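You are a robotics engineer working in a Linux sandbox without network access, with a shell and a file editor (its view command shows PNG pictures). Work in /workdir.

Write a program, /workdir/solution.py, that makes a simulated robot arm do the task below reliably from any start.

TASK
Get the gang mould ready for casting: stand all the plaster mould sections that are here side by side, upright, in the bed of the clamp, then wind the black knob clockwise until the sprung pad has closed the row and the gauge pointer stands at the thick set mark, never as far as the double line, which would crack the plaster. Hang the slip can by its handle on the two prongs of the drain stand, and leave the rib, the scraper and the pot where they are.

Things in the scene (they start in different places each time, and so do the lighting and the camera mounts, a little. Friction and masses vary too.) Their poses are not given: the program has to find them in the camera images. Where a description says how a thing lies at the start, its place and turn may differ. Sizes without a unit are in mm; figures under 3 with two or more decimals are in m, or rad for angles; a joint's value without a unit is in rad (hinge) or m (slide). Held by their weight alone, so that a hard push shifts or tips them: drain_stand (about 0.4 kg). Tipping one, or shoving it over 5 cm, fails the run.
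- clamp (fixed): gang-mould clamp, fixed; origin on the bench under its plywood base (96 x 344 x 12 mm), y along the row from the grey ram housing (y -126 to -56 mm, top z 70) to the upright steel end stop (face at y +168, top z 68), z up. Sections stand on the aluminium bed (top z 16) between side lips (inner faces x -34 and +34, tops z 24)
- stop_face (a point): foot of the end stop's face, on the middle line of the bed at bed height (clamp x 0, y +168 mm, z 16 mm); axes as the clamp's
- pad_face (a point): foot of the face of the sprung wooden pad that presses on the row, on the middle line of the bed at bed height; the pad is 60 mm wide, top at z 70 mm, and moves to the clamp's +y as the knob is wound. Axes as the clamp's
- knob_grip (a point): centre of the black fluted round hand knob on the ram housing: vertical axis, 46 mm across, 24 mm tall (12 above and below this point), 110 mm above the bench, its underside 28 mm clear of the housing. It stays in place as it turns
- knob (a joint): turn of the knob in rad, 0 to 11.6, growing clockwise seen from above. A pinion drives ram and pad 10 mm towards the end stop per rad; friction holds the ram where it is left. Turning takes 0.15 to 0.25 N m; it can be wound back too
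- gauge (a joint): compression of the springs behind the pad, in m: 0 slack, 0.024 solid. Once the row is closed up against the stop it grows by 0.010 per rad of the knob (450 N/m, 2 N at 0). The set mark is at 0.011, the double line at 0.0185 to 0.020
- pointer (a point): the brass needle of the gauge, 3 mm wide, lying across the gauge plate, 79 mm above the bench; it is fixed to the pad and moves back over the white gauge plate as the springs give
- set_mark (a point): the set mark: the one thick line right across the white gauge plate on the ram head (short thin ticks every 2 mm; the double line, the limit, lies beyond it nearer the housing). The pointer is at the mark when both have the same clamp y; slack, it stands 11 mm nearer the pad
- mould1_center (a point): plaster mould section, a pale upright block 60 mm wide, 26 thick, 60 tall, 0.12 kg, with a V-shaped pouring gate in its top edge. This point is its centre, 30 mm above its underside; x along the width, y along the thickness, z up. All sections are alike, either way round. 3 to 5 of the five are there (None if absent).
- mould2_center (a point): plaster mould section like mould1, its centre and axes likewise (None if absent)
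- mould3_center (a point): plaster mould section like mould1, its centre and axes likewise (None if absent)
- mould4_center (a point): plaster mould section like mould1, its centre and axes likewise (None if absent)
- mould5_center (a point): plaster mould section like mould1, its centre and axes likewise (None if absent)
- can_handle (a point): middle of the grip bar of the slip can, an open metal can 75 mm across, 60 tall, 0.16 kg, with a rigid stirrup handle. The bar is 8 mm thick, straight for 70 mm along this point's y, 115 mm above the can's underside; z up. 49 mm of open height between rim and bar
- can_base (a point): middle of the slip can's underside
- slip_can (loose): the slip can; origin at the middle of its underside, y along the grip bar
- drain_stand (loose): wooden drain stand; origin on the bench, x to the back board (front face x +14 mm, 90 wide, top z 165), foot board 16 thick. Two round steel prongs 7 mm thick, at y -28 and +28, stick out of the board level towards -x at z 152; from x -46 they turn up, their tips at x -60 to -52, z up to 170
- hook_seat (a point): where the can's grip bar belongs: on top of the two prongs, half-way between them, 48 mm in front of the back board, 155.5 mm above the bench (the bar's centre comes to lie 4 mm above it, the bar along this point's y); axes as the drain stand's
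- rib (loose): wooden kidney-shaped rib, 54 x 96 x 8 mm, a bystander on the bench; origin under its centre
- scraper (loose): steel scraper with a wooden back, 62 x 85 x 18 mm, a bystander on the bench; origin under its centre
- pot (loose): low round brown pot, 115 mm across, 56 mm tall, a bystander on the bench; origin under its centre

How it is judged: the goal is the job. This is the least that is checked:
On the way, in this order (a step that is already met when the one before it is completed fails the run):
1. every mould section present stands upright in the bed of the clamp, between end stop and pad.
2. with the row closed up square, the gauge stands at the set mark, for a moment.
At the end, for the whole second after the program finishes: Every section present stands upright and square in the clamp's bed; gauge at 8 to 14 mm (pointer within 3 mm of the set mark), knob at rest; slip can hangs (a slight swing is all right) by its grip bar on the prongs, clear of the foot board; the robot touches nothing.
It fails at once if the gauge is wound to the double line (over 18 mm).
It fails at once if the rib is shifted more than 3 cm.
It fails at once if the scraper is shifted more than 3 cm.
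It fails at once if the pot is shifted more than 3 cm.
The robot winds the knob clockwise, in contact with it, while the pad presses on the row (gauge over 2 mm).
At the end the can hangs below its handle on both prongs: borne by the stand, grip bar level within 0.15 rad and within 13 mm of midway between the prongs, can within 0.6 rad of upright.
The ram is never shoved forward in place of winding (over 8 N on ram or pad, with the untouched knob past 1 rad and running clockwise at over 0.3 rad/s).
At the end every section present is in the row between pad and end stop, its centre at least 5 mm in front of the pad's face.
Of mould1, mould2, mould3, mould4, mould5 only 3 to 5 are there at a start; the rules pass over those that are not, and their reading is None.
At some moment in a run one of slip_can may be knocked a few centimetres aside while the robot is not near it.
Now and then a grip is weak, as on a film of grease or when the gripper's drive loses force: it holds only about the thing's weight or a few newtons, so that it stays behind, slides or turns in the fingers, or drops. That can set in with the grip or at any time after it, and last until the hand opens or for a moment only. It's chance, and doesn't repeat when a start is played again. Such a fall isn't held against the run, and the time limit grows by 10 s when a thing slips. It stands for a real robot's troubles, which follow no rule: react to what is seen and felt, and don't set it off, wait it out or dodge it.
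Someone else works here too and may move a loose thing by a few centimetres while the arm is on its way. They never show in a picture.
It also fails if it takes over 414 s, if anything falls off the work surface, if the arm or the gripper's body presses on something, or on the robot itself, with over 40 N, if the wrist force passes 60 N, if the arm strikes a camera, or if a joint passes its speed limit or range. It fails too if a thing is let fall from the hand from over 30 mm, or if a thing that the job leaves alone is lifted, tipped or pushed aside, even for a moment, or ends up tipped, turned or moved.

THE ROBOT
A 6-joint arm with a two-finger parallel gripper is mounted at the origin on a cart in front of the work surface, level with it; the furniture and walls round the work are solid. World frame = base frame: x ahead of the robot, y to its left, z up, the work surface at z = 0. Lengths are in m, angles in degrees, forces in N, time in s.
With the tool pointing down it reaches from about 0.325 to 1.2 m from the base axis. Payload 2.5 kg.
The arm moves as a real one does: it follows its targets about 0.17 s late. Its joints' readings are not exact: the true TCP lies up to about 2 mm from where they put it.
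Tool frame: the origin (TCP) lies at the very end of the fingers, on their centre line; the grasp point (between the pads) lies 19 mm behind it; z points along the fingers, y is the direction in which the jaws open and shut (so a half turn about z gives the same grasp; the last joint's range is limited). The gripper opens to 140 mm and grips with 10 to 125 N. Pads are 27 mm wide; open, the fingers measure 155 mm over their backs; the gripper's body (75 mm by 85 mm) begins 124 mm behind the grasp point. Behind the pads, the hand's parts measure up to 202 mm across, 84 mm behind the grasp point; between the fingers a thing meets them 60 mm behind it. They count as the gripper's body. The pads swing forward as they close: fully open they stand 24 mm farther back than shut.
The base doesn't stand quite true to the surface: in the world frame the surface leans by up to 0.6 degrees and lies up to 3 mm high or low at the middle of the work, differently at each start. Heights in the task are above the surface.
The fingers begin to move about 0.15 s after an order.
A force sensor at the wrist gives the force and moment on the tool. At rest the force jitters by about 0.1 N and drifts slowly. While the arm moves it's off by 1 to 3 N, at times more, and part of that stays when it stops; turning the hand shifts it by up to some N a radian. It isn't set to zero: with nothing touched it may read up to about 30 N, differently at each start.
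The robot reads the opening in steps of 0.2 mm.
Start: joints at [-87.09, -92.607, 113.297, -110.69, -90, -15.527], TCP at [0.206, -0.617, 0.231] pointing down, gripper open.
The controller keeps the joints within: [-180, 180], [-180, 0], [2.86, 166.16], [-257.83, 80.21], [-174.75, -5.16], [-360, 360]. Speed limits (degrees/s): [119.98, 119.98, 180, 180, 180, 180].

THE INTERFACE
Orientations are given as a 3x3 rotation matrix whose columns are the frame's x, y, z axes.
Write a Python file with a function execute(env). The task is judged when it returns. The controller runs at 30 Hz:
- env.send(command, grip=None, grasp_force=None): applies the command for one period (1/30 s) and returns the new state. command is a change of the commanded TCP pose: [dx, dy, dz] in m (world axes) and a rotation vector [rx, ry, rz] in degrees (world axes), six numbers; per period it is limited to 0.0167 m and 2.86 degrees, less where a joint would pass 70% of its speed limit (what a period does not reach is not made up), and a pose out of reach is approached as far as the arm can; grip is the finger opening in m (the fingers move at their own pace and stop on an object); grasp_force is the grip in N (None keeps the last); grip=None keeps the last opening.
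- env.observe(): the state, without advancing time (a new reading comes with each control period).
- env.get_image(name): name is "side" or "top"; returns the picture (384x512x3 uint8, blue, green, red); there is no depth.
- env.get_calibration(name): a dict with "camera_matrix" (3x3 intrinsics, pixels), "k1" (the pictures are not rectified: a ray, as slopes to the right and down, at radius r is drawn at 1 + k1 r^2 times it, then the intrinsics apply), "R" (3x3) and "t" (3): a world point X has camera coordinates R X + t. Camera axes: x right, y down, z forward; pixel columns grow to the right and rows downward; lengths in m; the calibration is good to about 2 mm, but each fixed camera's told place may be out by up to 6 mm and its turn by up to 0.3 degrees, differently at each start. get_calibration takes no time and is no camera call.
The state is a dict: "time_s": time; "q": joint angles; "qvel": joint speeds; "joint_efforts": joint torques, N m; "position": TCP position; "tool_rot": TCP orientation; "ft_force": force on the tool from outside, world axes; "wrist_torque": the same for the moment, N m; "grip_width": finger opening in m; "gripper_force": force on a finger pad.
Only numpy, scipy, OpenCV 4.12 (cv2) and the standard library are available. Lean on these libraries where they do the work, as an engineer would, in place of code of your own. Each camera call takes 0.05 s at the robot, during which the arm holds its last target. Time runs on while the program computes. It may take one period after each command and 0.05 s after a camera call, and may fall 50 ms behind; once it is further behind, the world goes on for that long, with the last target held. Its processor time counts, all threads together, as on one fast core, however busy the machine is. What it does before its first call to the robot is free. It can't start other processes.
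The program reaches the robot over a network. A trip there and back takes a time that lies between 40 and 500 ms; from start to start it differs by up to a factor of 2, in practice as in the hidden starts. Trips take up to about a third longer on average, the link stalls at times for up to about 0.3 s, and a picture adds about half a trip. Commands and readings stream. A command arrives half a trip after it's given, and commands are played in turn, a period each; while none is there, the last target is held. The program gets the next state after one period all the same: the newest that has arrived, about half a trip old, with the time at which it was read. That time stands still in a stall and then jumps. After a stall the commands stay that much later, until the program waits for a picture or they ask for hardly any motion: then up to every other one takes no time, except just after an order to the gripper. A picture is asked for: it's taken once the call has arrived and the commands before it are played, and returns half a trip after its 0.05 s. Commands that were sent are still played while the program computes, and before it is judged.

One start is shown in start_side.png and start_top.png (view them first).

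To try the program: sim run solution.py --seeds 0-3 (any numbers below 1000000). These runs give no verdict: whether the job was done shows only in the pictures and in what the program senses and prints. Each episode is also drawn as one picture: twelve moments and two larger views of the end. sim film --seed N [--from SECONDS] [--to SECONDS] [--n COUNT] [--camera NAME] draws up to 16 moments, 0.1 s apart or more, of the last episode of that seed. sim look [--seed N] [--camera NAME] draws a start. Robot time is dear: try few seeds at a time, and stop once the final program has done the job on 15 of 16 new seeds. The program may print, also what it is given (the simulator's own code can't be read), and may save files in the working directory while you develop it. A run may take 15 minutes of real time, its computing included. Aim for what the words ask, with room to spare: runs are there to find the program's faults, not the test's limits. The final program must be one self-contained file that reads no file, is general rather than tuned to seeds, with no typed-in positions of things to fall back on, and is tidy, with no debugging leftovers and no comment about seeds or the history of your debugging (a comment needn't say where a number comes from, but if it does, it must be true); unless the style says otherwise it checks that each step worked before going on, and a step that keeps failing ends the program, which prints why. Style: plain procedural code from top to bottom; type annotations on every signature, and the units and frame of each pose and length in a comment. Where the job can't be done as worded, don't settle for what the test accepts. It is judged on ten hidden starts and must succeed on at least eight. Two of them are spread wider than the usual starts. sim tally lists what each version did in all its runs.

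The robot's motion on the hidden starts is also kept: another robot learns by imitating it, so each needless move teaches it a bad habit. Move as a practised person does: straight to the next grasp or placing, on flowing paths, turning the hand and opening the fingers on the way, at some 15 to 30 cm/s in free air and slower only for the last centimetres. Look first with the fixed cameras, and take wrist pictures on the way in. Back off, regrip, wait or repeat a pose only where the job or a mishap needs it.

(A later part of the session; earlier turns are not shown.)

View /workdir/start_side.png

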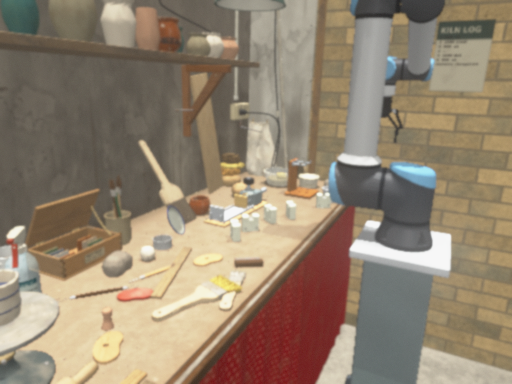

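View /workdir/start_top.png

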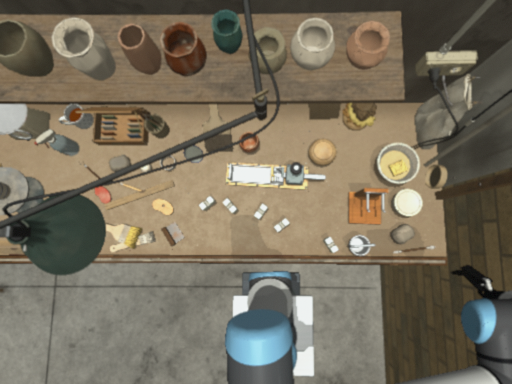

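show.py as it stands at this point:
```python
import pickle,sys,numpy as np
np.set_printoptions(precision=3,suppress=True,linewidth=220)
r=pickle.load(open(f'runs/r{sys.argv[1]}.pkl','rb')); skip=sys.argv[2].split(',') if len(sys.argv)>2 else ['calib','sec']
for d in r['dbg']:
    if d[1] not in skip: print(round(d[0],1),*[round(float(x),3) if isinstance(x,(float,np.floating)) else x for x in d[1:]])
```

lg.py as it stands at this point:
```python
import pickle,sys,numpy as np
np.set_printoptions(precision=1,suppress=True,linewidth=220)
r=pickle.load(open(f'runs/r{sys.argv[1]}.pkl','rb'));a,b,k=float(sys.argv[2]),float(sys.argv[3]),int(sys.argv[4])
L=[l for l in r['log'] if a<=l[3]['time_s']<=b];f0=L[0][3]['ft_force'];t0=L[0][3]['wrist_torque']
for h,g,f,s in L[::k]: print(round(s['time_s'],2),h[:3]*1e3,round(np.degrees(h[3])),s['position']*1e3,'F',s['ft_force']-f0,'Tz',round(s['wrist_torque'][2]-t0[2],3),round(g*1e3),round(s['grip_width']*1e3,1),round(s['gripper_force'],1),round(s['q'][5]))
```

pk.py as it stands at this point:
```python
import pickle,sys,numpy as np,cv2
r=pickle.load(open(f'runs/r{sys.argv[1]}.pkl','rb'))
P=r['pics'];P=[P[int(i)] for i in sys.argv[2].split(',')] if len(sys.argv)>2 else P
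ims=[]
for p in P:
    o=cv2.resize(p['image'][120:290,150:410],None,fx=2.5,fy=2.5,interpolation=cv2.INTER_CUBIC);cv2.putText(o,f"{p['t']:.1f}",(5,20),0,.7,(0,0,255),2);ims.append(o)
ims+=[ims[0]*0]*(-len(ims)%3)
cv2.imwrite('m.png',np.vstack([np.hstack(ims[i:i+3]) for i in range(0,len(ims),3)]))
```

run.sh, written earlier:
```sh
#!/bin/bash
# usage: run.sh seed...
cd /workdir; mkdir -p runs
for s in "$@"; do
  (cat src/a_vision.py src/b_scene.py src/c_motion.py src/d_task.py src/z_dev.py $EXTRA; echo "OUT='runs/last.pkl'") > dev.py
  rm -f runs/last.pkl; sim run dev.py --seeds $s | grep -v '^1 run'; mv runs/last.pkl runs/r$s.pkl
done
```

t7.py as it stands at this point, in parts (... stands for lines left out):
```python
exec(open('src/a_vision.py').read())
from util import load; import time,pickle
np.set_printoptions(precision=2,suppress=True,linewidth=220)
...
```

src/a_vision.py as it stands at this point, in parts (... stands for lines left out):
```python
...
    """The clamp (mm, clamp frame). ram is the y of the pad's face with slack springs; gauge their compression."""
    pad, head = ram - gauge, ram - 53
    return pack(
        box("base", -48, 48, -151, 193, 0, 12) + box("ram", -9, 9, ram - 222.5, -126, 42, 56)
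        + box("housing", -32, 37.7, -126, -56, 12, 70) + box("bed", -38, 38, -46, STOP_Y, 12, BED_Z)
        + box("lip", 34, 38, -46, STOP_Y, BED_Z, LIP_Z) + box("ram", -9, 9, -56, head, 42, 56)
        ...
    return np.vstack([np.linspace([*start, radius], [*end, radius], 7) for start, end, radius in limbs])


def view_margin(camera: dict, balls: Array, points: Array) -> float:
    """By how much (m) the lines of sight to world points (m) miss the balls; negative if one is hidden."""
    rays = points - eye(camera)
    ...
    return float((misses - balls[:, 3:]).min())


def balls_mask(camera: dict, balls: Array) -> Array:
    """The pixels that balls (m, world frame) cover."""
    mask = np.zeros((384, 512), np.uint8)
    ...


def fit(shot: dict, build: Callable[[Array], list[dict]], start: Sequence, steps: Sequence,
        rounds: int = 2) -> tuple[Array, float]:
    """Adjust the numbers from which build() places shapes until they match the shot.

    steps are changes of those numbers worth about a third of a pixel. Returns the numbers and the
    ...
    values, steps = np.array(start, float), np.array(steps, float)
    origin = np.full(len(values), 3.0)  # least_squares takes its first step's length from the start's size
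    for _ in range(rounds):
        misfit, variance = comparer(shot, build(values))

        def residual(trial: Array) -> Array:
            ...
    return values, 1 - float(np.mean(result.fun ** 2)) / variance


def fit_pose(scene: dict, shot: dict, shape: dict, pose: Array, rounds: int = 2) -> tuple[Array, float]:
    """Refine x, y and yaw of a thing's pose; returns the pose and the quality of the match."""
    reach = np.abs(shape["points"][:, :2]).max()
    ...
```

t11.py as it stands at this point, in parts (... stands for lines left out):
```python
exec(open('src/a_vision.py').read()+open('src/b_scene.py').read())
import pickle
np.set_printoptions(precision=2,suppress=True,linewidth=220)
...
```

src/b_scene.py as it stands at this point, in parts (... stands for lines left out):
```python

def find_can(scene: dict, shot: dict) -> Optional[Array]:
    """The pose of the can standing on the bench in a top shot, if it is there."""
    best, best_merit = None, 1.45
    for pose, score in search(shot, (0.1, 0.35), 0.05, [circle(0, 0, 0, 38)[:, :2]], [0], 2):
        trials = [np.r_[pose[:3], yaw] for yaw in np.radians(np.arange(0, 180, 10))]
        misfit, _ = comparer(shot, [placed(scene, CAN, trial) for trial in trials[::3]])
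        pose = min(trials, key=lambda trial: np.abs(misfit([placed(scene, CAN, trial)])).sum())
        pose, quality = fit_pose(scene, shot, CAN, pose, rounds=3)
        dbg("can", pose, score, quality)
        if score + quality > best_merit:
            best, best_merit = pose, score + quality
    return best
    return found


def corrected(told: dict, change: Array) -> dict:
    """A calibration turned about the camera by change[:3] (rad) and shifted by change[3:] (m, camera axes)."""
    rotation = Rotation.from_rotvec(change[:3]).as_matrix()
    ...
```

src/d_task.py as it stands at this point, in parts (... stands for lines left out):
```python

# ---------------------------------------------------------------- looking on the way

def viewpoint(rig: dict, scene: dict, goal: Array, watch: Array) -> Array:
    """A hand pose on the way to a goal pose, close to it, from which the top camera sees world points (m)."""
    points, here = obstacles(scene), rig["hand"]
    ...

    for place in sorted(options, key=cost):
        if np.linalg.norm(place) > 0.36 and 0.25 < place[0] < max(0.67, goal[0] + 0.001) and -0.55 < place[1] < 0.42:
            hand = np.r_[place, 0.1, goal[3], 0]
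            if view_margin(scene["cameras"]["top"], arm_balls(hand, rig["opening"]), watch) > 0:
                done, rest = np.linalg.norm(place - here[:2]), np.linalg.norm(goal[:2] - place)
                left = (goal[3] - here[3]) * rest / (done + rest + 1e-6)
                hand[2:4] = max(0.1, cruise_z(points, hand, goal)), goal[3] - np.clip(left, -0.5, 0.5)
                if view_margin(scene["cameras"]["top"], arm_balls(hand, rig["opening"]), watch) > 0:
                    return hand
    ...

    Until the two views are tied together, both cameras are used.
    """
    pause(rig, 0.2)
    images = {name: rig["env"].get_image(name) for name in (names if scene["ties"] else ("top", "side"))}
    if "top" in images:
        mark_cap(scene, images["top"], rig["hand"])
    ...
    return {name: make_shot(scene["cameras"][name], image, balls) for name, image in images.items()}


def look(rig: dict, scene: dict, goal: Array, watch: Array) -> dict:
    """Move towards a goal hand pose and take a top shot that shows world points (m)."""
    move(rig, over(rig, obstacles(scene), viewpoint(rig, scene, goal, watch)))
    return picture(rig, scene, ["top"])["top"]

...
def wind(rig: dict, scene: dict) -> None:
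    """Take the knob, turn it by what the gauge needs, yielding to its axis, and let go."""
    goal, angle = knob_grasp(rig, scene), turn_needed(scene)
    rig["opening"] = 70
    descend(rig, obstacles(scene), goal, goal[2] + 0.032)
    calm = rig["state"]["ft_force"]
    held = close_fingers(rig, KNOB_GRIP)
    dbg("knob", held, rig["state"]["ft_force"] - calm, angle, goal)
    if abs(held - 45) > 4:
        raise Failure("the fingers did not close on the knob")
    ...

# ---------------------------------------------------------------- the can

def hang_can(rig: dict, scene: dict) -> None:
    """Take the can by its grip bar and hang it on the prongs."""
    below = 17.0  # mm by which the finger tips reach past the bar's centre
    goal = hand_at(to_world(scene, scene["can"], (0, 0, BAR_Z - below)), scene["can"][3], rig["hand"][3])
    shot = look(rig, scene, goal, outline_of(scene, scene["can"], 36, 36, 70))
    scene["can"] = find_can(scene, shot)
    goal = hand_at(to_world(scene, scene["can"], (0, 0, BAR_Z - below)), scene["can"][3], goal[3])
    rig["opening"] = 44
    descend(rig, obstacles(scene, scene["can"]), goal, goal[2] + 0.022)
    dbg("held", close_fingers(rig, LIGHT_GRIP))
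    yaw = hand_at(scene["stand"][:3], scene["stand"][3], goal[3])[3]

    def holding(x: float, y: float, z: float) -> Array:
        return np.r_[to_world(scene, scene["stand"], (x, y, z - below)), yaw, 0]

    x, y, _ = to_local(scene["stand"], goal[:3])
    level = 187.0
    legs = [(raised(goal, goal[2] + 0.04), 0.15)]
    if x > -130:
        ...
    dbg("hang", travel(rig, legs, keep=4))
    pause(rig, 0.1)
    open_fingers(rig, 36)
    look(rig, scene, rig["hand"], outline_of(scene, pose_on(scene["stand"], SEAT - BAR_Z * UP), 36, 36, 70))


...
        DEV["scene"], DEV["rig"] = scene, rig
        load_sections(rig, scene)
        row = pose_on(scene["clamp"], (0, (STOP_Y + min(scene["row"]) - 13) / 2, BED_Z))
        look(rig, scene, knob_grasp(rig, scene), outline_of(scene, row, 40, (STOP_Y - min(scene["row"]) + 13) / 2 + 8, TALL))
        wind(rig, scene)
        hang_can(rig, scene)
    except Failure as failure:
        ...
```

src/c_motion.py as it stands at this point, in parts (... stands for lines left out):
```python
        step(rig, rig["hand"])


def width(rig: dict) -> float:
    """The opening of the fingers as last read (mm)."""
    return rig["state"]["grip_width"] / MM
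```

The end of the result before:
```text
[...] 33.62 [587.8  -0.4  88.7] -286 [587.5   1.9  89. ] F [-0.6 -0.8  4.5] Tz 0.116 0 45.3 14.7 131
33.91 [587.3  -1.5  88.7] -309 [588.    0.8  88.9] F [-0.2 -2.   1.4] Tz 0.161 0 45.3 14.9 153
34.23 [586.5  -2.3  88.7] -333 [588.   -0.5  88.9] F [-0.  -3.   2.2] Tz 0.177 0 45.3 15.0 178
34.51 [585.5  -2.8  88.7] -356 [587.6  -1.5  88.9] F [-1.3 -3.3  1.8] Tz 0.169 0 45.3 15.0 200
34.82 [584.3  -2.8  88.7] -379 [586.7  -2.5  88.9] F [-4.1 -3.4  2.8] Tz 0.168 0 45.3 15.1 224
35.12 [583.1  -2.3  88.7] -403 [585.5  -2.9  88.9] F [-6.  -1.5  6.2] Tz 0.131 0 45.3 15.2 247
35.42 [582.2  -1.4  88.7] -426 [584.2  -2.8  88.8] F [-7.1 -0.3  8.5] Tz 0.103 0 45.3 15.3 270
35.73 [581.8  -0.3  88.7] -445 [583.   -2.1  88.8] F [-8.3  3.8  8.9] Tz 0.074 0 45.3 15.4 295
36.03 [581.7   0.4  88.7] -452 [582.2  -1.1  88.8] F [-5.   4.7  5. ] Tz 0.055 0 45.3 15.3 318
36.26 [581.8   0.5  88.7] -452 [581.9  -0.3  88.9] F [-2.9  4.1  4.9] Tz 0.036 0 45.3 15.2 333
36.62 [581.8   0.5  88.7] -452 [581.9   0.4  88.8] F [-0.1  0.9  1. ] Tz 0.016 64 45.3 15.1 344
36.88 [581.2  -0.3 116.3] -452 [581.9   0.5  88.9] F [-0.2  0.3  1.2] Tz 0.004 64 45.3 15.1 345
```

```bash
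cd /workdir; python3 show.py 7 | tail -32; python3 lg.py 7 40.5 43 4;  python3 pk.py 7 4,5,6,7; cp m.png s.png; python3 pk.py 3
```

View /workdir/s.png

View /workdir/m.png

```text
0 can [ 0.35  -0.303  0.     2.939] 0.922 0.912
0 can [ 0.575  0.001  0.    -0.034] 0.804 0.627
4.4 cap [0.369 0.724] 0.988
4.4 hand [-0.951 -0.584] 0.949
4.4 tie 40 [1.134 0.187] 0.879
4.4 tie 50 [ 1.339 -0.101] 0.919
4.4 tie 40 [0.428 0.166] 0.896
4.4 tie 40 [0.968 0.421] 0.936
4.4 tie 70 [0.566 1.165] 0.96
4.4 check [0.065 0.227] 0.95
4.4 grasp [ 0.457 -0.085  0.028 -3.246  0.   ] 84.0 27.299
7.5 held 59.54
7.5 carry 3 0.118
12.1 hand [-1.418 -0.07 ] 0.854
12.1 check [ 0.302 -0.257] 0.946
12.1 grasp [ 0.399  0.276  0.029 -2.764  0.   ] 84.0 70.984
14.5 held 59.54
14.5 carry 3 0.073
19.3 hand [-0.434  0.397] 0.92
19.3 check [-0.032 -0.402] 0.953
19.3 grasp [ 0.465  0.033  0.029 -1.117  0.   ] 84.0 23.91
21.6 held 59.54
21.6 carry 3 0.073
26.1 cap [-1.721  0.896] 0.989
28.3 knob 45.571 [-4.39  17.274 15.409] 9.327 [ 0.587 -0.002  0.089  1.437  0.   ]
36.3 wound [-2.281  2.282]
39.0 cap [ 0.012 -1.36 ] 0.98
39.0 can [ 0.572 -0.002  0.     2.969] 0.805 0.681
39.0 can [0.594 0.23  0.    2.954] 0.706 0.752
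40.52 [ 417.3 -234.   185.8] -376 [ 347.5 -338.8  141.2] F [0. 0. 0.] Tz 0.0 44 44.0 0.0 223
40.64 [ 437.9 -202.9  185.8] -375 [ 358.2 -323.1  152.7] F [-1.5  0.7  0.9] Tz -0.009 44 44.0 0.0 225
40.76 [ 458.6 -171.8  185.8] -374 [ 372.7 -302.2  167.4] F [0.3 0.4 0.9] Tz 0.009 44 44.0 0.0 227
40.92 [ 478.7 -141.5  182.2] -373 [ 394.8 -269.4  181.4] F [0.8 1.4 0.9] Tz 0.002 44 44.0 0.0 231
41.05 [ 497.6 -113.2  168.7] -373 [ 414.8 -239.2  184.9] F [2.2 1.  1.9] Tz 0.007 44 44.0 0.0 235
41.18 [515.9 -85.5 152.1] -372 [ 435.3 -208.3  185.7] F [0.4 2.2 2.3] Tz -0.003 44 44.0 0.0 238
41.33 [535.3 -56.3 143. ] -371 [ 457.1 -175.4  185.5] F [0.3 1.1 2.7] Tz 0.014 44 44.0 0.0 242
41.44 [555.5 -25.9 141.4] -371 [ 474.8 -149.1  182.1] F [0.6 1.2 2.1] Tz -0.006 44 44.0 0.0 246
41.56 [569.   -5.7 131.7] -370 [ 489.6 -126.1  174.1] F [-0.4  1.5  1.2] Tz 0.016 44 44.0 0.0 248
41.67 [571.4  -2.  113.7] -370 [ 500.7 -109.5  165.7] F [-0.3  1.4  2.5] Tz 0.01 44 44.0 0.0 250
41.75 [571.4  -2.  100.7] -370 [510.9 -94.2 157.3] F [0.4 1.2 1. ] Tz 0.006 44 44.0 0.0 252
41.97 [571.4  -2.   97. ] -370 [541.5 -48.  143.9] F [0.4 2.6 1. ] Tz 0.022 44 44.0 0.0 257
42.1 [571.4  -2.   96.9] -370 [559.3 -21.7 138.6] F [1.5 4.4 3.2] Tz 0.025 0 44.0 0.0 260
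```

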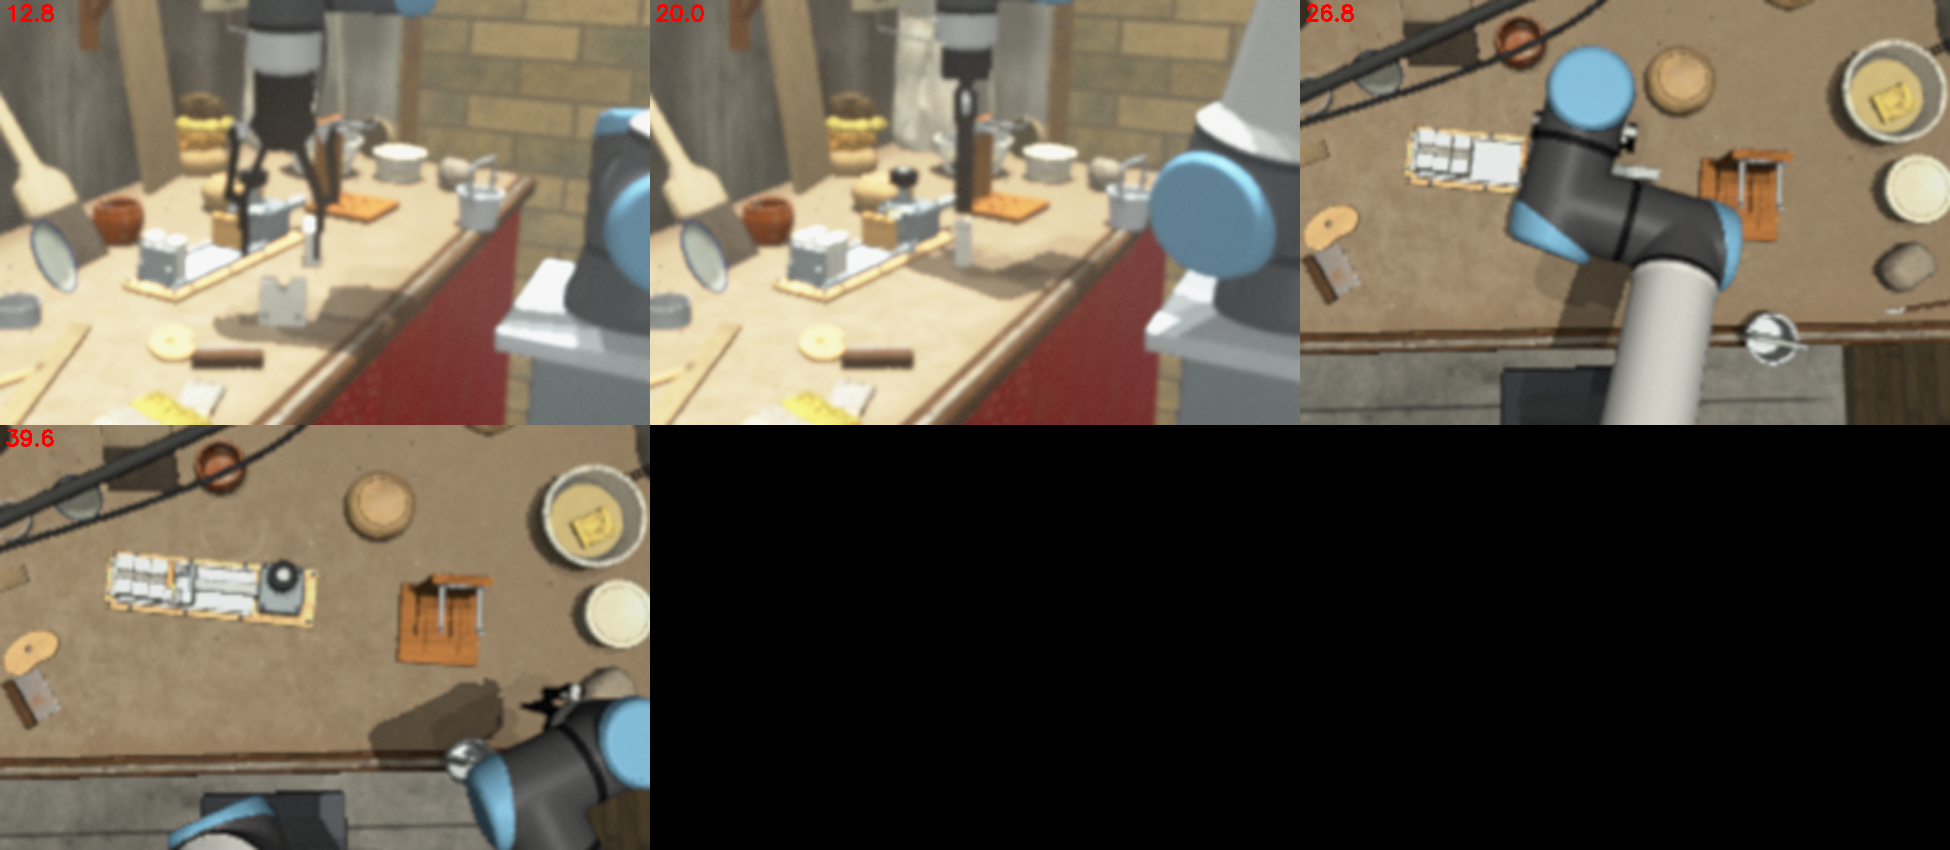

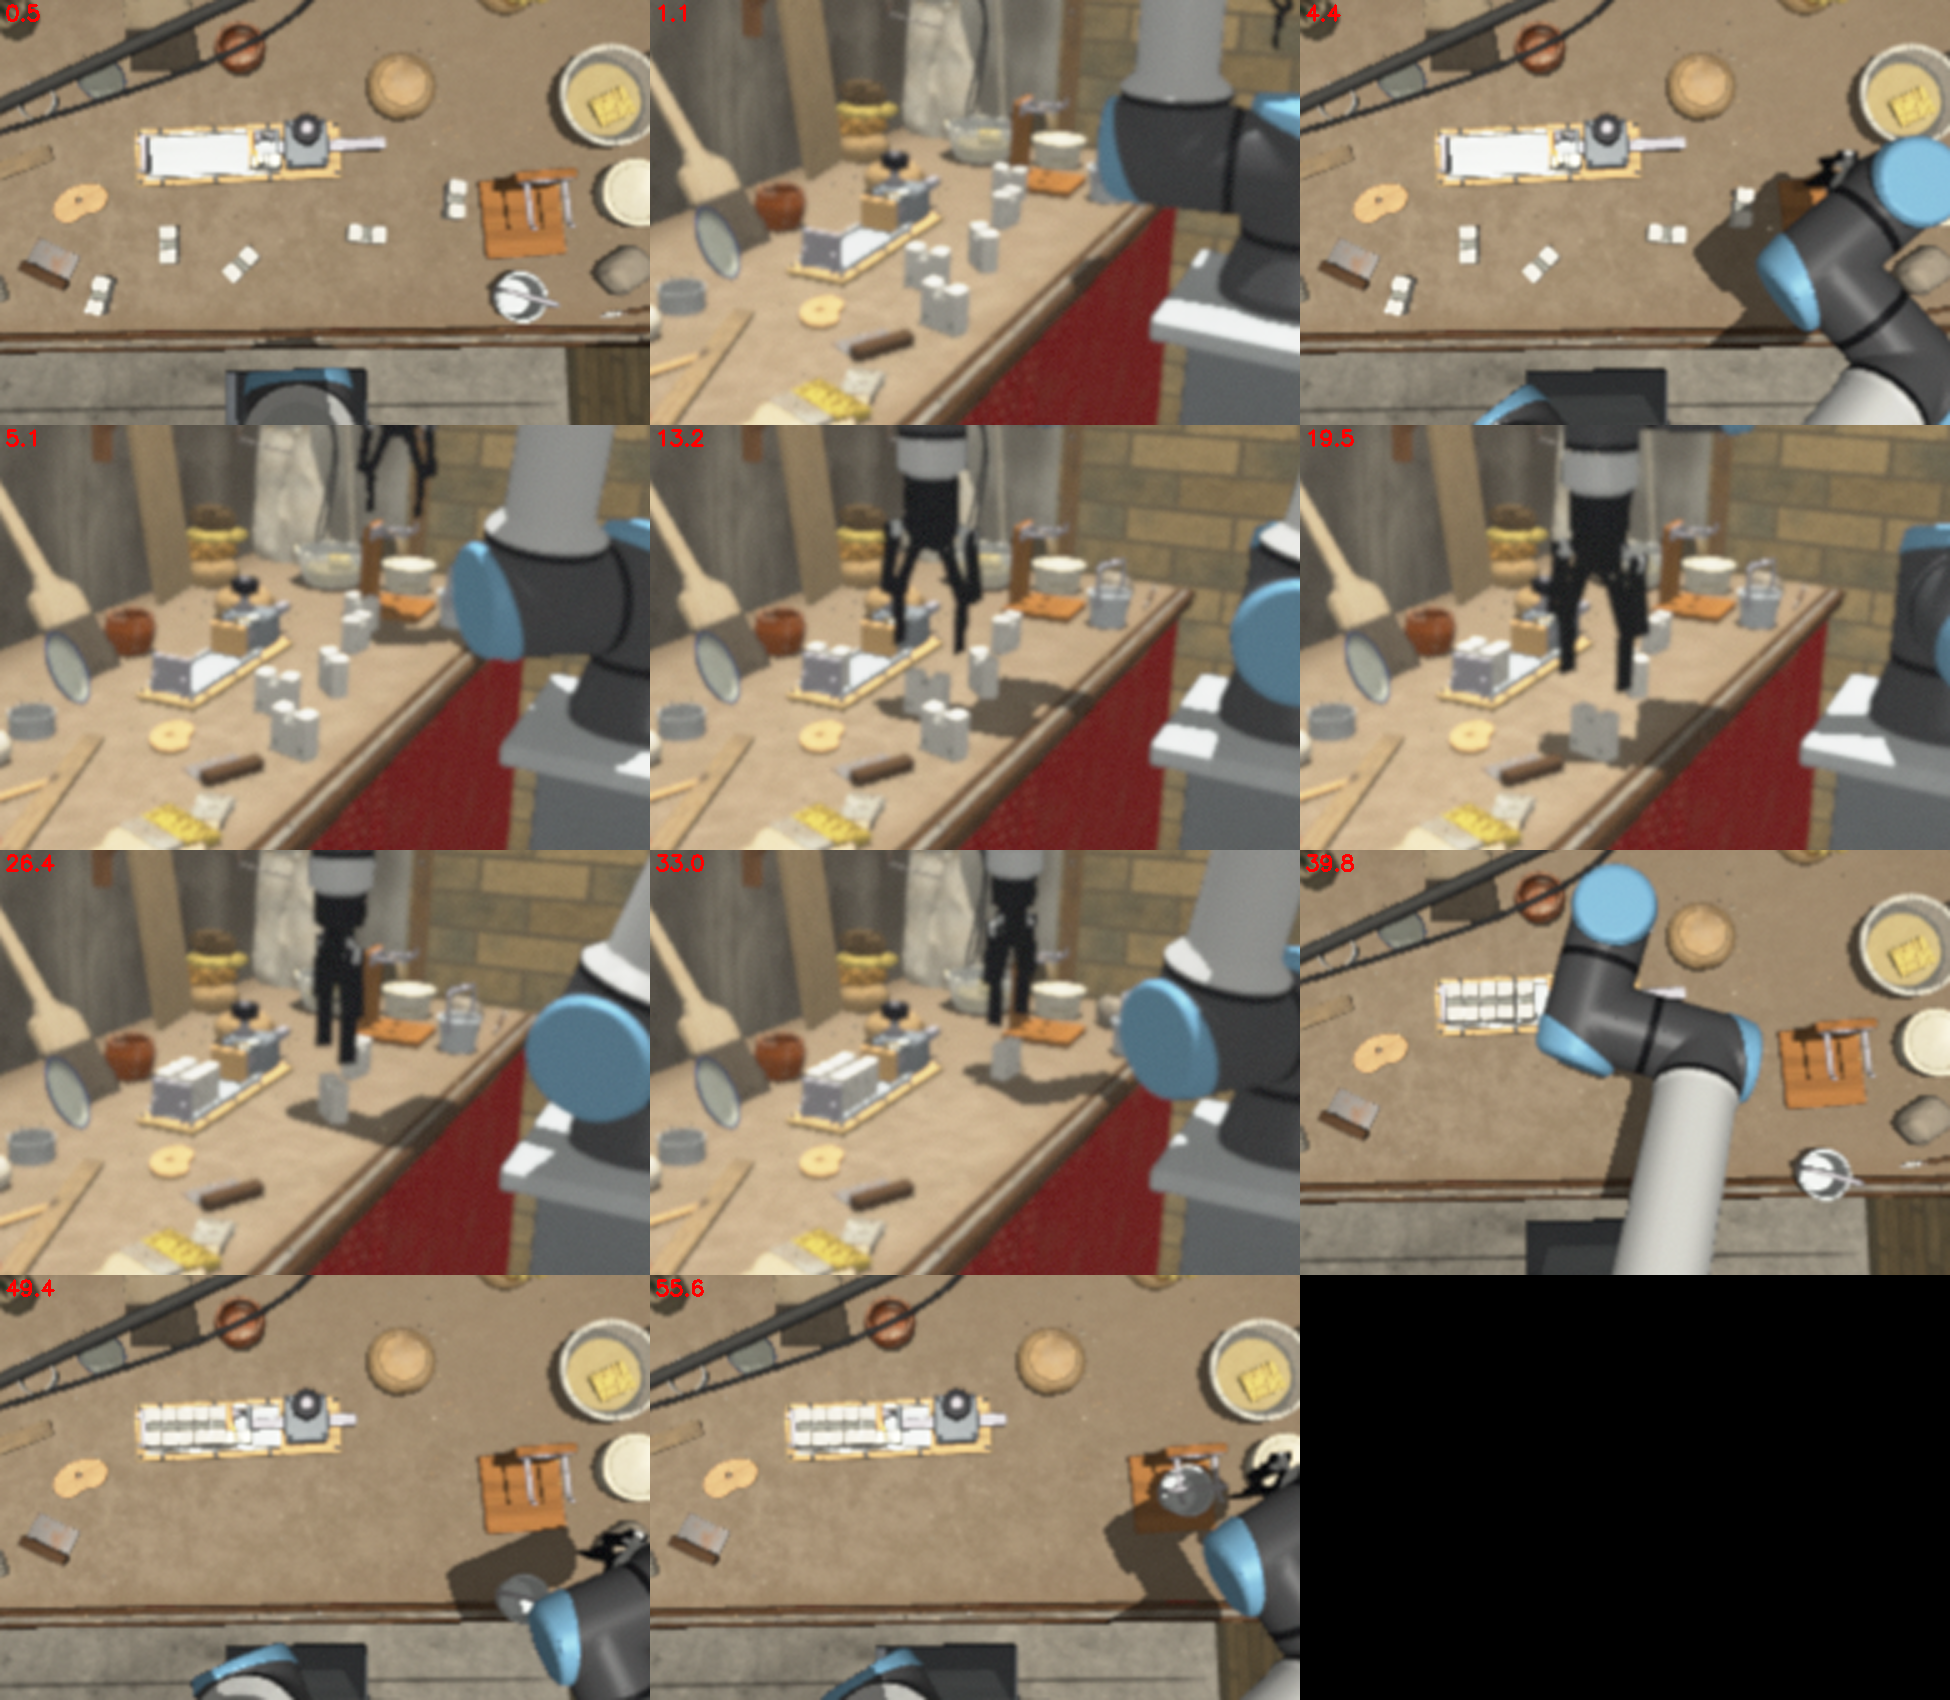

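```bash
cd /workdir; python3 - <<'E'
s=open('src/a_vision.py').read()
a=s.index("def view_margin");b=s.index("def balls_mask")
s=s[:a]+'''def seen_share(camera: dict, balls: Array, points: Array) -> float:
    """The share of world points (m) whose lines of sight miss the balls (m, world frame)."""
    rays = points - eye(camera)
    rays /= np.linalg.norm(rays, axis=1, keepdims=True)
    offsets = balls[:, :3] - eye(camera)
    misses = (offsets ** 2).sum(1)[:, None] - (offsets @ rays.T) ** 2
    return float((misses > balls[:, 3:] ** 2).all(0).mean())


'''+s[b:]
s=s.replace('''box("ram", -9, 9, ram - 222.5, -126, 42, 56)''','''box("ram", -9, 9, min(ram - 222.5, -126), -126, 42, 56)''')
s=s.replace('''        rounds: int = 2) -> tuple[Array, float]:
    """Adjust''','''        rounds: int = 2, focus: slice = slice(None)) -> tuple[Array, float]:
    """Adjust''').replace("misfit, variance = comparer(shot, build(values))","misfit, variance = comparer(shot, build(values)[focus])")
open('src/a_vision.py','w').write(s)

s=open('src/b_scene.py').read()
s=s.replace('''    best, best_merit = None, 1.45
''','''    best, best_merit = None, 1.45
    shot = covering(shot, [placed(scene, clamp_shape(scene["ram"]), scene["clamp"])])
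''').replace("0.05, [circle(0, 0, 0, 38)[:, :2]], [0], 2)","0.05, [circle(0, 0, 0, 38)[:, :2]], [0], 2)").replace("if score + quality > best_merit:","if score + quality > best_merit and hidden_share(shot, placed(scene, CAN, pose)) < 0.1:")
a=s.index("def corrected")
s=s[:a]+'''def refresh_can_and_stand(scene: dict, shot: dict) -> bool:
    """Follow the can and the stand if a top shot shows them moved; returns whether it shows the can in full."""
    if hidden_share(shot, placed(scene, STAND, scene["stand"])) < 0.25:
        stand = find_stand(scene, shot)
        dbg("stand", stand is not None and (stand - scene["stand"]) * [1e3, 1e3, 1, 57])
        if stand is not None and np.linalg.norm(stand[:2] - scene["stand"][:2]) > 4 * MM:
            scene["stand"] = stand
    can = find_can(scene, shot)
    if can is None or np.linalg.norm(can[:2] - scene["can"][:2]) > 0.25:
        return False
    dbg("canmove", (can - scene["can"]) * [1e3, 1e3, 1, 57])
    if np.linalg.norm(can[:2] - scene["can"][:2]) > 3 * MM or abs(wrap_half(can[3] - scene["can"][3])) > 0.2:
        scene["can"] = can
    return True


def can_is_at(scene: dict, shot: dict, pose: Array, tolerance: float) -> bool:
    """Whether a top shot, which may show only part of it, has the can within a tolerance (m) of a pose."""
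    solid, centre = placed(scene, CAN, pose), to_world(scene, pose, (0, 0, 60))
    area = window(shot["camera"], [solid], 3)
    body = (render(shot["camera"], [solid], area)[..., 0] < 0.1) & ~shot["hidden"][area]
    pixel, quality = fit_pixel(shot, solid, centre, rounds=3)
    shift = unproject(shot["camera"], scene["bench"], pixel[None], pose[2] + 60 * MM)[0] - centre
    dbg("canat", shift * 1e3, quality, body.sum(), np.mean(shot["paleness"][area][body] > 0.15))
    return body.sum() > 60 and np.mean(shot["paleness"][area][body] > 0.15) > 0.85 and np.linalg.norm(shift) < tolerance


def row_faults(scene: dict, shot: dict) -> list[int]:
    """Which sections of the row do not stand upright in their places in a top shot."""
    clamp, poses, faults = placed(scene, clamp_shape(scene["ram"]), scene["clamp"]), row_poses(scene), []
    for i, pose in enumerate(poses):
        others = [clamp] + [placed(scene, SECTION, other) for other in poses if other is not pose]
        values, quality = fit(shot, lambda v: others + [placed(scene, SECTION, np.insert(v, 2, pose[2]))],
                              pose[[0, 1, 3]], [1.2 * MM, 1.2 * MM, 0.05], focus=slice(-1, None))
        seen = np.insert(values, 2, pose[2])
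        dbg("row", to_local(pose, seen[:3])[:2], np.degrees(seen[3] - pose[3]), quality, gate_depth(scene, shot, seen))
    return faults


def read_gauge(scene: dict, shot: dict) -> tuple[float, float]:
    """The ram's place (mm, clamp y of the slack pad) and the springs' compression (mm) in a top shot."""
    row, closed = [placed(scene, SECTION, pose) for pose in row_poses(scene)], min(scene["row"]) - THICK / 2

    def build(values: Array) -> list[dict]:
        return [placed(scene, clamp_shape(values[0], max(values[0] - closed, 0)), scene["clamp"])] + row

    misfit, _ = comparer(shot, build([8.0]))
    start = min(np.arange(0, closed + 20, 4.0), key=lambda ram: np.abs(misfit(build([ram]))).sum())
    ram, quality = fit(shot, build, [start], [1.3])
    dbg("gauge", start - closed, ram - closed, quality)
    return ram[0]


'''+s[a:]
open('src/b_scene.py','w').write(s)

s=open('src/d_task.py').read()
s=s.replace("def viewpoint(rig: dict, scene: dict, goal: Array, watch: Array) ->","def viewpoint(rig: dict, scene: dict, goal: Array, watch: Array, share: float) ->").replace('view_margin(scene["cameras"]["top"], arm_balls(hand, rig["opening"]), watch) > 0','seen_share(scene["cameras"]["top"], arm_balls(hand, rig["opening"]), watch) >= share')
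s=s.replace("def look(rig: dict, scene: dict, goal: Array, watch: Array) ->","def look(rig: dict, scene: dict, goal: Array, watch: Array, share: float = 1.0) ->").replace("viewpoint(rig, scene, goal, watch)))","viewpoint(rig, scene, goal, watch, share)))")
s=s.replace("hand = np.r_[place, 0.1, goal[3], 0]","hand = np.r_[place, max(0.1, goal[2] + 0.045), goal[3], 0]")
s=s.replace("hand[2:4] = max(0.1, cruise_z","hand[2:4] = max(hand[2], cruise_z")
s=s.replace('''    pause(rig, 0.2)
    images =''','''    settle(rig)
    images =''')
a=s.index("def hang_can");b=s.index("    rig[\"opening\"] = 44")
s=s[:a]+'''def hang_can(rig: dict, scene: dict) -> None:
    """Take the can by its grip bar and hang it on the prongs."""
    below = 17.0  # mm by which the finger tips reach past the bar's centre
    rig["opening"] = 44
    goal = hand_at(to_world(scene, scene["can"], (0, 0, BAR_Z - below)), scene["can"][3], rig["hand"][3])
    shot = look(rig, scene, goal, outline_of(scene, scene["can"], 30, 30, 60), 0.6)
    read_gauge(scene, shot)
    if not refresh_can_and_stand(scene, shot) and not can_is_at(scene, shot, scene["can"], 4 * MM):
        if not refresh_can_and_stand(scene, look(rig, scene, goal, outline_of(scene, scene["can"], 95, 95, 60))):
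            raise Failure("the can is gone")
    goal = hand_at(to_world(scene, scene["can"], (0, 0, BAR_Z - below)), scene["can"][3], goal[3])
'''+s[b:]
s=s.replace("level = 187.0","level = 193.0")
s=s.replace('''    look(rig, scene, rig["hand"], outline_of(scene, pose_on(scene["stand"], SEAT - BAR_Z * UP), 36, 36, 70))''','''    hung = pose_on(scene["stand"], SEAT - BAR_Z * UP)
    can_is_at(scene, look(rig, scene, rig["hand"], outline_of(scene, hung, 30, 30, 60), 0.6), hung, 0.01)''')
s=s.replace('''        look(rig, scene, knob_grasp(rig, scene), outline_of(scene, row, 40, (STOP_Y - min(scene["row"]) + 13) / 2 + 8, TALL))
''','''        rig["opening"] = 70
        shot = look(rig, scene, knob_grasp(rig, scene), outline_of(scene, row, 40, (STOP_Y - min(scene["row"]) + 13) / 2 + 8, TALL))
        row_faults(scene, shot)
        refresh_can_and_stand(scene, shot)
''')
open('src/d_task.py','w').write(s)
s=open('src/c_motion.py').read()
s=s.replace('''def width(''','''def settle(rig: dict) -> None:
    """Wait until the arm is nearly there: by the time a call for a picture has reached it, it is at rest."""
    pause(rig, 0.2)
    for _ in range(30):
        error = sensed_hand(rig["state"]) - rig["hand"]
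        if np.linalg.norm(error[:3]) < 0.015 and abs(error[3]) < 0.1:
            return
        step(rig, rig["hand"])
    raise Failure("the arm does not reach the pose it was sent to")


def width(''')
open('src/c_motion.py','w').write(s)
E
./run.sh 7 0 1 2 4 5; for s in 7 0 1 2 4 5; do echo == $s; python3 show.py $s calib,sec,tie,can,grasp,held,carry,again; done
```

```text
seed 7: ran (41.01 s, 0.9 s of it while the program computed)
  peaks (forces smoothed over 0.04 s; joint_speed as a share of its limit): {'wrist_N': 35.8, 'joint_speed': 0.52}; upsets: ['slip_can knocked at 10.9 s']
  printed:
    Stopped: the hand ran into something on its way.
seed 7 drawn, picture: /workdir/pics/film_41_7.png
seed 0: ran (51.96 s, 1.23 s of it while the program computed)
  peaks (forces smoothed over 0.04 s; joint_speed as a share of its limit): {'wrist_N': 44.13, 'joint_speed': 0.53}; upsets: ['slip_can knocked at 38.7 s']
  printed:
    Stopped: the hand ran into something on its way.
seed 0 drawn, picture: /workdir/pics/film_42_0.png
seed 1: ran (71.2 s, 1.45 s of it while the program computed)
  peaks (forces smoothed over 0.04 s; joint_speed as a share of its limit): {'wrist_N': 37.94, 'joint_speed': 0.59}; upsets: ['slip_can knocked at 31.9 s']
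  printed:
    Stopped: the hand ran into something on its way.
seed 1 drawn, picture: /workdir/pics/film_43_1.png
seed 2: ran (57.78 s, 1.43 s of it while the program computed)
  peaks (forces smoothed over 0.04 s; joint_speed as a share of its limit): {'wrist_N': 39.37, 'joint_speed': 0.56}; upsets: ['mould1 was moved 19 mm at 26.1 s', 'slip_can knocked at 37.8 s']
  printed:
    Stopped: the hand ran into something on its way.
seed 2 drawn, picture: /workdir/pics/film_44_2.png
seed 4: ran (44.31 s, 0.92 s of it while the program computed)
  peaks (forces smoothed over 0.04 s; joint_speed as a share of its limit): {'wrist_N': 42.36, 'joint_speed': 0.58}
  printed:
    Stopped: the hand ran into something on its way.
seed 4 drawn, picture: /workdir/pics/film_45_4.png
seed 5: ran (77.18 s, 1.97 s of it while the program computed)
  peaks (forces smoothed over 0.04 s; joint_speed as a share of its limit): {'wrist_N': 35.0, 'joint_speed': 0.59}; upsets: ['slip_can knocked at 18.3 s']
seed 5 drawn, picture: /workdir/pics/film_46_5.png
== 7
4.7 cap [-0.806  0.369] 0.988
4.7 hand [-0.949 -0.598] 0.949
4.7 check [0.031 0.282] 0.947
13.1 hand [-0.045  0.316] 0.844
13.1 check [ 0.188 -0.175] 0.946
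20.4 hand [-0.191  0.35 ] 0.871
20.4 check [-0.105 -0.358] 0.948
27.4 cap [-0.116  0.411] 0.988
27.4 row [ 1.296 -1.713] 1.202 0.897 0.341
27.4 row [1.654 3.247] 0.209 0.919 0.29
27.4 row [ 0.896 -0.875] 0.693 0.938 0.316
27.4 canmove [-54.228  16.726   0.      1.238]
29.9 knob 45.342 [-4.319  6.529  7.565] 9.327 [ 0.587 -0.001  0.09   1.433  0.   ]
37.9 wound [-2.241  1.164]
39.1 brake 39.133 [  7.73   31.691 -27.171] 44.426
== 0
4.6 cap [-1.053 -0.897] 0.986
4.6 hand [-0.152  2.366] 0.934
4.6 check [-0.195  0.22 ] 0.955
12.9 hand [0.023 0.065] 0.949
12.9 check [-0.273  0.773] 0.922
19.9 hand [0.038 0.21 ] 0.882
19.9 check [-0.195 -0.747] 0.884
27.3 cap [-0.301  0.597] 0.967
35.5 hand [0.104 0.893] 0.814
35.5 check [ 0.373 -0.433] 0.949
42.4 cap [-0.045 -0.3  ] 0.984
42.4 row [ 0.842 -1.448] 0.874 0.826 0.282
42.4 row [0.553 1.066] 0.081 0.881 0.291
42.4 row [ 1.451 -0.535] 0.163 0.905 0.294
42.4 row [ 1.428 -0.038] 0.433 0.903 0.275
42.4 row [ 1.549 -5.028] -0.61 0.872 0.275
42.4 stand [0.061 0.142 0.    0.174]
42.4 canmove [ 15.24  -48.318   0.      2.57 ]
45.0 knob 45.342 [-13.949   3.032  16.501] 3.913 [ 0.619 -0.034  0.09  -3.341  0.   ]
49.1 wound [-0.335  2.939]
50.1 brake 50.067 [ 15.181  -5.961 -38.335] 45.113
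== 1
4.8 cap [-3.169  1.634] 0.986
4.8 hand [ 0.507 -0.238] 0.947
4.8 check [0. 0.] 0.967
9.6 brake 9.583 [ 4.215 -2.689 -8.32 ] 52.67
9.7 dropped
12.6 cap [ 0.075 -0.223] 0.974
12.6 hand [-0.048 -0.   ] 0.926
16.6 hand [0. 0.] 0.955
16.6 check [-0.046 -0.207] 0.963
24.3 hand [0.024 0.262] 0.897
24.3 check [-0.241 -0.495] 0.921
28.2 brake 28.208 [-0.446 -1.182 -0.887] 44.426
28.3 dropped
31.7 cap [ 0.063 -0.079] 0.974
31.7 hand [-0.125 -0.078] 0.926
35.8 hand [-0.002  0.486] 0.845
35.8 check [-0.266 -0.499] 0.973
43.4 hand [0.017 0.022] 0.889
43.4 check [-0.069 -0.172] 0.917
50.8 hand [0. 0.] 0.91
50.8 check [ 0.141 -0.406] 0.914
58.9 cap [-0.189  0.486] 0.982
58.9 row [-0.805 -1.624] -0.349 0.927 0.337
58.9 row [-0.907 -1.911] 0.658 0.94 0.33
58.9 row [-1.283 -0.128] -0.279 0.957 0.325
58.9 row [-1.456  0.526] 0.92 0.808 0.329
58.9 canmove [-28.182 -38.52    0.      0.345]
61.8 knob 45.113 [ 0.384 -4.998  2.739] 6.969 [ 0.651 -0.095  0.09  -1.035  0.   ]
68.1 wound [1.521 0.009]
69.2 brake 69.192 [ 14.204  -5.887 -44.219] 44.884
== 2
4.5 cap [-1.223 -1.471] 0.976
4.5 hand [-2.003  1.465] 0.893
14.6 hand [0.08  0.069] 0.765
14.6 check [-0.34  -0.324] 0.899
21.7 hand [0.13  0.315] 0.874
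21.7 check [0.012 0.005] 0.961
29.4 hand [0.203 0.114] 0.923
29.4 check [-2.678 -0.945] 0.846
31.8 cap [-0.748  0.665] 0.982
40.2 hand [-0.311 -0.113] 0.935
40.2 check [0.235 0.2  ] 0.982
47.5 cap [-0.017 -0.011] 0.981
47.5 row [1.138 1.836] 4.061 0.814 0.277
47.5 row [0.793 0.241] 1.514 0.834 0.289
47.5 row [ 0.504 -0.008] 1.002 0.859 0.271
47.5 row [0.668 0.541] -1.064 0.856 0.294
47.5 row [ 2.036 -1.508] -0.576 0.861 0.282
47.5 stand [ 0.087 -0.245  0.     0.102]
50.3 knob 45.571 [-20.18    3.057  22.225] 4.104 [ 0.617 -0.021  0.089 -3.311  0.   ]
54.5 wound [-1.082  2.379]
55.6 brake 55.6 [ 15.657  -7.917 -42.738] 44.884
== 4
4.6 cap [-1.452  2.304] 0.964
4.6 hand [-0.622  1.705] 0.943
4.6 check [-0.322 -0.083] 0.928
12.3 hand [0.163 0.429] 0.853
12.3 check [ 0.052 -0.251] 0.89
19.0 hand [ 0.136 -0.423] 0.864
19.0 check [ 0.158 -0.344] 0.9
25.8 hand [-0.167 -0.154] 0.943
25.8 check [-0.083  0.112] 0.965
33.0 cap [-0.377  0.297] 0.97
33.0 row [ 0.233 -2.398] -0.327 0.904 0.287
33.0 row [0.25  0.172] 0.627 0.937 0.288
33.0 row [0.399 0.392] -1.76 0.935 0.295
33.0 row [ 0.262 -1.969] 0.651 0.93 0.285
33.0 canmove [ 0.246  0.029  0.    -0.026]
35.5 knob 45.342 [-10.346  21.131  22.122] 6.644 [ 0.632 -0.105  0.091 -1.388  0.   ]
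41.5 wound [-0.082  2.203]
42.5 brake 42.483 [ 14.096  -8.732 -46.265] 44.884
== 5
4.6 cap [-1.031  0.873] 0.961
4.6 hand [-0.139  0.235] 0.904
4.6 check [ 0.01  -0.038] 0.924
12.7 hand [ 0.311 -0.014] 0.887
12.7 check [ 0.212 -0.263] 0.927
19.2 hand [ 0.114 -0.623] 0.934
19.2 check [ 0.505 -0.245] 0.938
25.7 hand [ 0.1   -0.562] 0.923
25.7 check [0. 0.] 0.933
32.5 hand [ 0.08  -0.113] 0.953
32.5 check [-0.041  0.241] 0.951
35.9 brake 35.85 [ 2.966 -0.678 -7.057] 43.739
36.0 dropped
39.1 cap [-0.485 -0.405] 0.967
39.1 hand [-0.05   0.005] 0.919
42.8 hand [ 0.171 -0.254] 0.952
42.8 check [0.159 0.42 ] 0.94
46.2 brake 46.208 [ 2.64  -0.137 -5.625] 47.403
46.3 dropped
49.4 cap [-0.017 -0.124] 0.967
49.4 hand [-0.139  0.079] 0.914
53.1 hand [ 0.075 -0.156] 0.944
53.1 check [0.031 0.026] 0.934
60.0 cap [0. 0.] 0.967
60.0 row [ 0.838 -2.464] 0.845 0.909 0.279
60.0 row [ 0.198 -0.752] 0.169 0.886 0.346
60.0 row [1.33  0.793] 0.695 0.92 0.294
60.0 row [0.95  0.065] 0.66 0.866 0.315
60.0 row [2.757 1.126] 1.554 0.837 0.293
60.0 canmove [ 61.783 -15.      0.      0.251]
62.5 knob 45.342 [-11.793   1.289  14.001] 4.706 [ 0.634 -0.003  0.087 -3.17   0.   ]
67.1 wound [-0.696  1.292]
70.1 cap [-0.662 -0.132] 0.973
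70.1 gauge 10.0 [10.555] 0.907
70.1 stand [ 0.489 -0.41   0.    -0.1  ]
70.1 canmove [ 106.653 -170.157    0.      23.323]
73.4 brake 73.408 [-0.044  0.094 -0.018] 0.0
73.5 hang False
74.9 cap [ 0.159 -0.216] 0.968
74.9 canat [-9.433  3.629  0.002] 0.566 281 0.064
```

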